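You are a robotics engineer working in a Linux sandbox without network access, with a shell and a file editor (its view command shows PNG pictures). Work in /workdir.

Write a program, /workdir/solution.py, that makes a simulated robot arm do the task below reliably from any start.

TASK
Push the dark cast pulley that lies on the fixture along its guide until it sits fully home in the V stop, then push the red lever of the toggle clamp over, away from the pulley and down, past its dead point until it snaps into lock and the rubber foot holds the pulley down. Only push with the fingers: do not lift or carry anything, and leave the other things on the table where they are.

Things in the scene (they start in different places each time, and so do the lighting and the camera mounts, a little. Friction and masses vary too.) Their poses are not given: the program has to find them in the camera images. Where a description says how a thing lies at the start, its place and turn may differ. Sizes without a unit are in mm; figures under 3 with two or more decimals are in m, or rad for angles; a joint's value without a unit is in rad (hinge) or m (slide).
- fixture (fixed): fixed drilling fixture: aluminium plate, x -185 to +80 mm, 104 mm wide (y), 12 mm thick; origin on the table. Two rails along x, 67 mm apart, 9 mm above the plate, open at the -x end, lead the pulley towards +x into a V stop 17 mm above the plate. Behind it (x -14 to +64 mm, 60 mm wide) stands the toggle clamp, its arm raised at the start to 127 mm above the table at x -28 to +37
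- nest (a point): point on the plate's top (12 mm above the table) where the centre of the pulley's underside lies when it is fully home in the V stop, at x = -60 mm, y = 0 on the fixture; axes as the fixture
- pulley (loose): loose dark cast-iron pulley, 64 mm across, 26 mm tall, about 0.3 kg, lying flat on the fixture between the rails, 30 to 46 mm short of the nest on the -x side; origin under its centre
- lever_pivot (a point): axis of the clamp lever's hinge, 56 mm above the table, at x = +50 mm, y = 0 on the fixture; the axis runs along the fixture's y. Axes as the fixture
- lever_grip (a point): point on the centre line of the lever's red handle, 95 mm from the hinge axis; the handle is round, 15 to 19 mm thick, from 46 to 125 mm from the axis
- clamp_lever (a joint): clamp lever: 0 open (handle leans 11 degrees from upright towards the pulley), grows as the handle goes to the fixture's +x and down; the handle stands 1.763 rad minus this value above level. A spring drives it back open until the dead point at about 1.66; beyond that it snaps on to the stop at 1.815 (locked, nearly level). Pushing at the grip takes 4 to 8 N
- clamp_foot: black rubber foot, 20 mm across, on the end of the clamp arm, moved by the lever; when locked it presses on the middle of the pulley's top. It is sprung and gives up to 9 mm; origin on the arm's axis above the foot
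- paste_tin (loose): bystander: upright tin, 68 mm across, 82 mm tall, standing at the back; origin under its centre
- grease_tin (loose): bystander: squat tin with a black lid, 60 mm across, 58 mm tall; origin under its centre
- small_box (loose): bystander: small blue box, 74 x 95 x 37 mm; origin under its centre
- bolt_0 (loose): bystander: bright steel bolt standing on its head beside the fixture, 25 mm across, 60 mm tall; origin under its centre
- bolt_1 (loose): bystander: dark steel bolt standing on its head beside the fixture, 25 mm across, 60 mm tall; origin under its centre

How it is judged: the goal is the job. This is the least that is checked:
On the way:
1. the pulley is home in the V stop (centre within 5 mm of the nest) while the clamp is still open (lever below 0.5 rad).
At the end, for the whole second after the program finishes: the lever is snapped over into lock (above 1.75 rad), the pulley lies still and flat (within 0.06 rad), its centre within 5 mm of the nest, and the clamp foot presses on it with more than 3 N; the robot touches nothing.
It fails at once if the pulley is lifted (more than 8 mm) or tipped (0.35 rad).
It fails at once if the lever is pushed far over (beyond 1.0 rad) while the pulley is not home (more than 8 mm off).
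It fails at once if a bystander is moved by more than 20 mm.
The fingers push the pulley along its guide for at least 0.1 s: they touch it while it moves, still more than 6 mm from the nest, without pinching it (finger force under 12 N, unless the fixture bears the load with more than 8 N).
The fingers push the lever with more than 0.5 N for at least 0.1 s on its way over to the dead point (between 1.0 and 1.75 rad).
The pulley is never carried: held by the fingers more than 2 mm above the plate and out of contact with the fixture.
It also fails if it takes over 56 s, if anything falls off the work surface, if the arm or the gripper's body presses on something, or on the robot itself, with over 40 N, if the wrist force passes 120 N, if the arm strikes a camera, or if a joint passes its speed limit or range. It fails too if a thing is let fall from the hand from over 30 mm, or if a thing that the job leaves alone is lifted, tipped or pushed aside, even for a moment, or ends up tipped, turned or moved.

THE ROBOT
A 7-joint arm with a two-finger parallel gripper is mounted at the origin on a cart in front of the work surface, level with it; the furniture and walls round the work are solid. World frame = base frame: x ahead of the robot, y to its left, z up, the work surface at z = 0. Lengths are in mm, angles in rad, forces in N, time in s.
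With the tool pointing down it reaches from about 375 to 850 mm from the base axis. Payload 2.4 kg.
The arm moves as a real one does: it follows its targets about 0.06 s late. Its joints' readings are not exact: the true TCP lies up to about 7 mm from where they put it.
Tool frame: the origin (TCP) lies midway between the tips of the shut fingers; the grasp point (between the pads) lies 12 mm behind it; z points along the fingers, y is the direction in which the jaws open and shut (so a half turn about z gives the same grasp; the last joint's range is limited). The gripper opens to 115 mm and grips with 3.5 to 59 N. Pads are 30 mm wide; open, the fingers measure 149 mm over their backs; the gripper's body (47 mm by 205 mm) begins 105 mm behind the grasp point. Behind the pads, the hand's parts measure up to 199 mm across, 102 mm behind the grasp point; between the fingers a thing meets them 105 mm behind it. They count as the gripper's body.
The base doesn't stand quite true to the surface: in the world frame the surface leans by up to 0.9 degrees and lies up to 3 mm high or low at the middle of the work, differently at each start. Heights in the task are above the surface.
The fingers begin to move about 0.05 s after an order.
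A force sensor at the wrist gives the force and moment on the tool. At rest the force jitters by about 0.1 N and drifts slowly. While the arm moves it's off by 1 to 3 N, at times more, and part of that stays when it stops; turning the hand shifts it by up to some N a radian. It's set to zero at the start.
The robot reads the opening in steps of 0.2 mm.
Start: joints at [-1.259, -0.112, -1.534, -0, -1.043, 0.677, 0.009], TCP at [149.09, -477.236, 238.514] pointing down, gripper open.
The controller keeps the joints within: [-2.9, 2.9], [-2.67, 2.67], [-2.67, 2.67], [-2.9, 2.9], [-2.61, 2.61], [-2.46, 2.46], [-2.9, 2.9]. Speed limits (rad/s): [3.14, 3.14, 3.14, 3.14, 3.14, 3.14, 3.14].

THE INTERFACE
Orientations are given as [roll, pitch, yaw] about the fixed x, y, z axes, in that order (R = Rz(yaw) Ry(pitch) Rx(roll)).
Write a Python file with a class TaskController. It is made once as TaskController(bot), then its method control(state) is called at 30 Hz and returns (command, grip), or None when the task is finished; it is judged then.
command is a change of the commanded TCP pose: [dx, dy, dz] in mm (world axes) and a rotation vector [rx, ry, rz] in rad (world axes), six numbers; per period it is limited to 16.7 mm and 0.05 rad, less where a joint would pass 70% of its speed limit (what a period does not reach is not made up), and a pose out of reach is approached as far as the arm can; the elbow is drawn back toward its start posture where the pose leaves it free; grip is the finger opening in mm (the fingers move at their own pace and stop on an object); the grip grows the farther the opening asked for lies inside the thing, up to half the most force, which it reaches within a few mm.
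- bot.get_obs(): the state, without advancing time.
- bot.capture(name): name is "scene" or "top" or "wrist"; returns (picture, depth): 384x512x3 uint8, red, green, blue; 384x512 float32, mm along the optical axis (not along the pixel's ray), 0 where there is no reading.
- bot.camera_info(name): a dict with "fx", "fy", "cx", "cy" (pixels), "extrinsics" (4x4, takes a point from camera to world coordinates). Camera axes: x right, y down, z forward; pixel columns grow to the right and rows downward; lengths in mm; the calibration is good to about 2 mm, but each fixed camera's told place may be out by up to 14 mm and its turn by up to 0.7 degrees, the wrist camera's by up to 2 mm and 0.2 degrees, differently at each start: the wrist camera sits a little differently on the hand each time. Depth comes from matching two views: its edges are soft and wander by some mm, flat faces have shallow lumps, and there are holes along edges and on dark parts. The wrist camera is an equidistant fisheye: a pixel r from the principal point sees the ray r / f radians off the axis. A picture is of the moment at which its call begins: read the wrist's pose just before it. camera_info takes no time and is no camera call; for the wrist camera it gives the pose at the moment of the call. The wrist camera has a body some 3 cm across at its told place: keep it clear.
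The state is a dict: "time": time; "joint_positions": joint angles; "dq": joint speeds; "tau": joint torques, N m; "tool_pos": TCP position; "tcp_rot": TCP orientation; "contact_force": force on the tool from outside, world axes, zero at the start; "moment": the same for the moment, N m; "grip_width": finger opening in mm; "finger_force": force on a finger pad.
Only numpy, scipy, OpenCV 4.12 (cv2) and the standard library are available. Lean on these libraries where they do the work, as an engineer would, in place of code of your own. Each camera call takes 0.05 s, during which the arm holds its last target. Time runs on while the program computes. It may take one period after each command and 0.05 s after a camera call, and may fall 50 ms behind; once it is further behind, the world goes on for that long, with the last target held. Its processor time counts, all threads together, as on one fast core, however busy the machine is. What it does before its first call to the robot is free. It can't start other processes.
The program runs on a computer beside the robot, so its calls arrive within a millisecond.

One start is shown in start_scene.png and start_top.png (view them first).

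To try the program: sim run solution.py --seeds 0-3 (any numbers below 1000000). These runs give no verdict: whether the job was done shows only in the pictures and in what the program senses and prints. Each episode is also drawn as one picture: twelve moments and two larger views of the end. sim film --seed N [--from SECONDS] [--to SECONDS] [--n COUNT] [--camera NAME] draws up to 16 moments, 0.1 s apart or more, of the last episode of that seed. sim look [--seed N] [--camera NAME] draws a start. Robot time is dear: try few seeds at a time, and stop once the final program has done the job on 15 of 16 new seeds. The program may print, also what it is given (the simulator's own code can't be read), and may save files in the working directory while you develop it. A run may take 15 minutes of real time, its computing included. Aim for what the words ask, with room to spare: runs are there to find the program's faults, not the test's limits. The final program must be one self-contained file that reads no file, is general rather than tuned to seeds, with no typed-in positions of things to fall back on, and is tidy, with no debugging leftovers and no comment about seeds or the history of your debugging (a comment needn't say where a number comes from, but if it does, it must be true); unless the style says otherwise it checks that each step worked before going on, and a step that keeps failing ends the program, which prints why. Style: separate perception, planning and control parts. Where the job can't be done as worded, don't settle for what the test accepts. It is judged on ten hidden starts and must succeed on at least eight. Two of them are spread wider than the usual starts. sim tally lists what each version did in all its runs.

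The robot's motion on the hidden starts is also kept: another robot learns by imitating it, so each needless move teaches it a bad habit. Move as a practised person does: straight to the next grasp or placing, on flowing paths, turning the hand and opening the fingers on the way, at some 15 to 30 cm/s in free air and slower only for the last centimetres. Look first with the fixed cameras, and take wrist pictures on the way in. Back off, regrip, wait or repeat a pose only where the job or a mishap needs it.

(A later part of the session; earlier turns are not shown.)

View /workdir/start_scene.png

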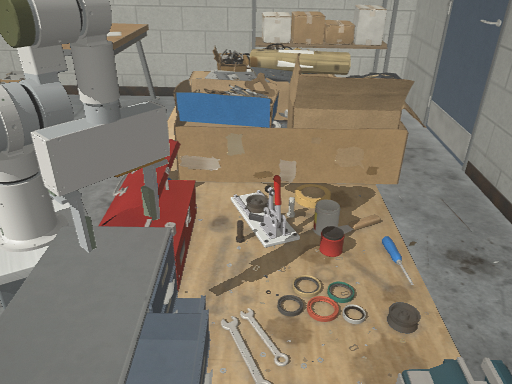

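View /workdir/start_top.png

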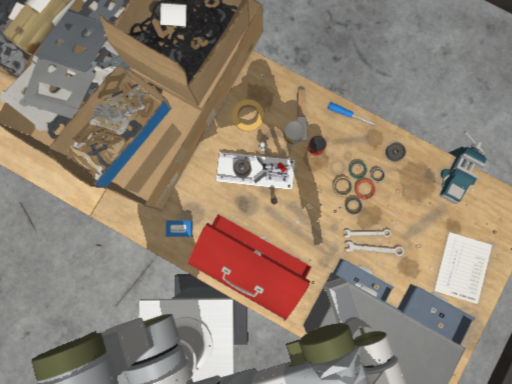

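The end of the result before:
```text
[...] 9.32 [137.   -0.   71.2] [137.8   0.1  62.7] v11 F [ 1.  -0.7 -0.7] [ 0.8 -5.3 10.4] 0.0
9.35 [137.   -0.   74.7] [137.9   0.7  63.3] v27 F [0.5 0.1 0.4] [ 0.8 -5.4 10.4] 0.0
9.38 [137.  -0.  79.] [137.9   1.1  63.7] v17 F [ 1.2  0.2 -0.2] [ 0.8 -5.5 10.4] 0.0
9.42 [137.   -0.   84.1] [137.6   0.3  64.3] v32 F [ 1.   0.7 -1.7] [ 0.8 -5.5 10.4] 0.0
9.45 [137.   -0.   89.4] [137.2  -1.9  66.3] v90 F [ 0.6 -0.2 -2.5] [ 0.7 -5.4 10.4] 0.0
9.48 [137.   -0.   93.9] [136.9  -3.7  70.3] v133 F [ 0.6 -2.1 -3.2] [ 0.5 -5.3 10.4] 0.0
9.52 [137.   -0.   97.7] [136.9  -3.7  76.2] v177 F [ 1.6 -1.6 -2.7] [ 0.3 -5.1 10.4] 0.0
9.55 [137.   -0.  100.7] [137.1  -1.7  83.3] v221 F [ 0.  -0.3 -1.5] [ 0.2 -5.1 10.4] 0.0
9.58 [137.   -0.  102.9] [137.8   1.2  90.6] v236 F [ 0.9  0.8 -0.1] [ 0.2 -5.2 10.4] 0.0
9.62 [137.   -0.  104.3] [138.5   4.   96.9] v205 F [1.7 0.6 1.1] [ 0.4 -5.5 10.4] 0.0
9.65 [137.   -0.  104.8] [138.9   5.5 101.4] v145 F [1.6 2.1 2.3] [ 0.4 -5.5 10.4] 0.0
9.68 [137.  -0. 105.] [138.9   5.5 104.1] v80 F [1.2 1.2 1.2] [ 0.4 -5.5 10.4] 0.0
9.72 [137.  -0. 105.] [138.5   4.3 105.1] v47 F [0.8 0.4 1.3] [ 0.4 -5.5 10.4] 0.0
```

View /workdir/pics/film_16_2.png

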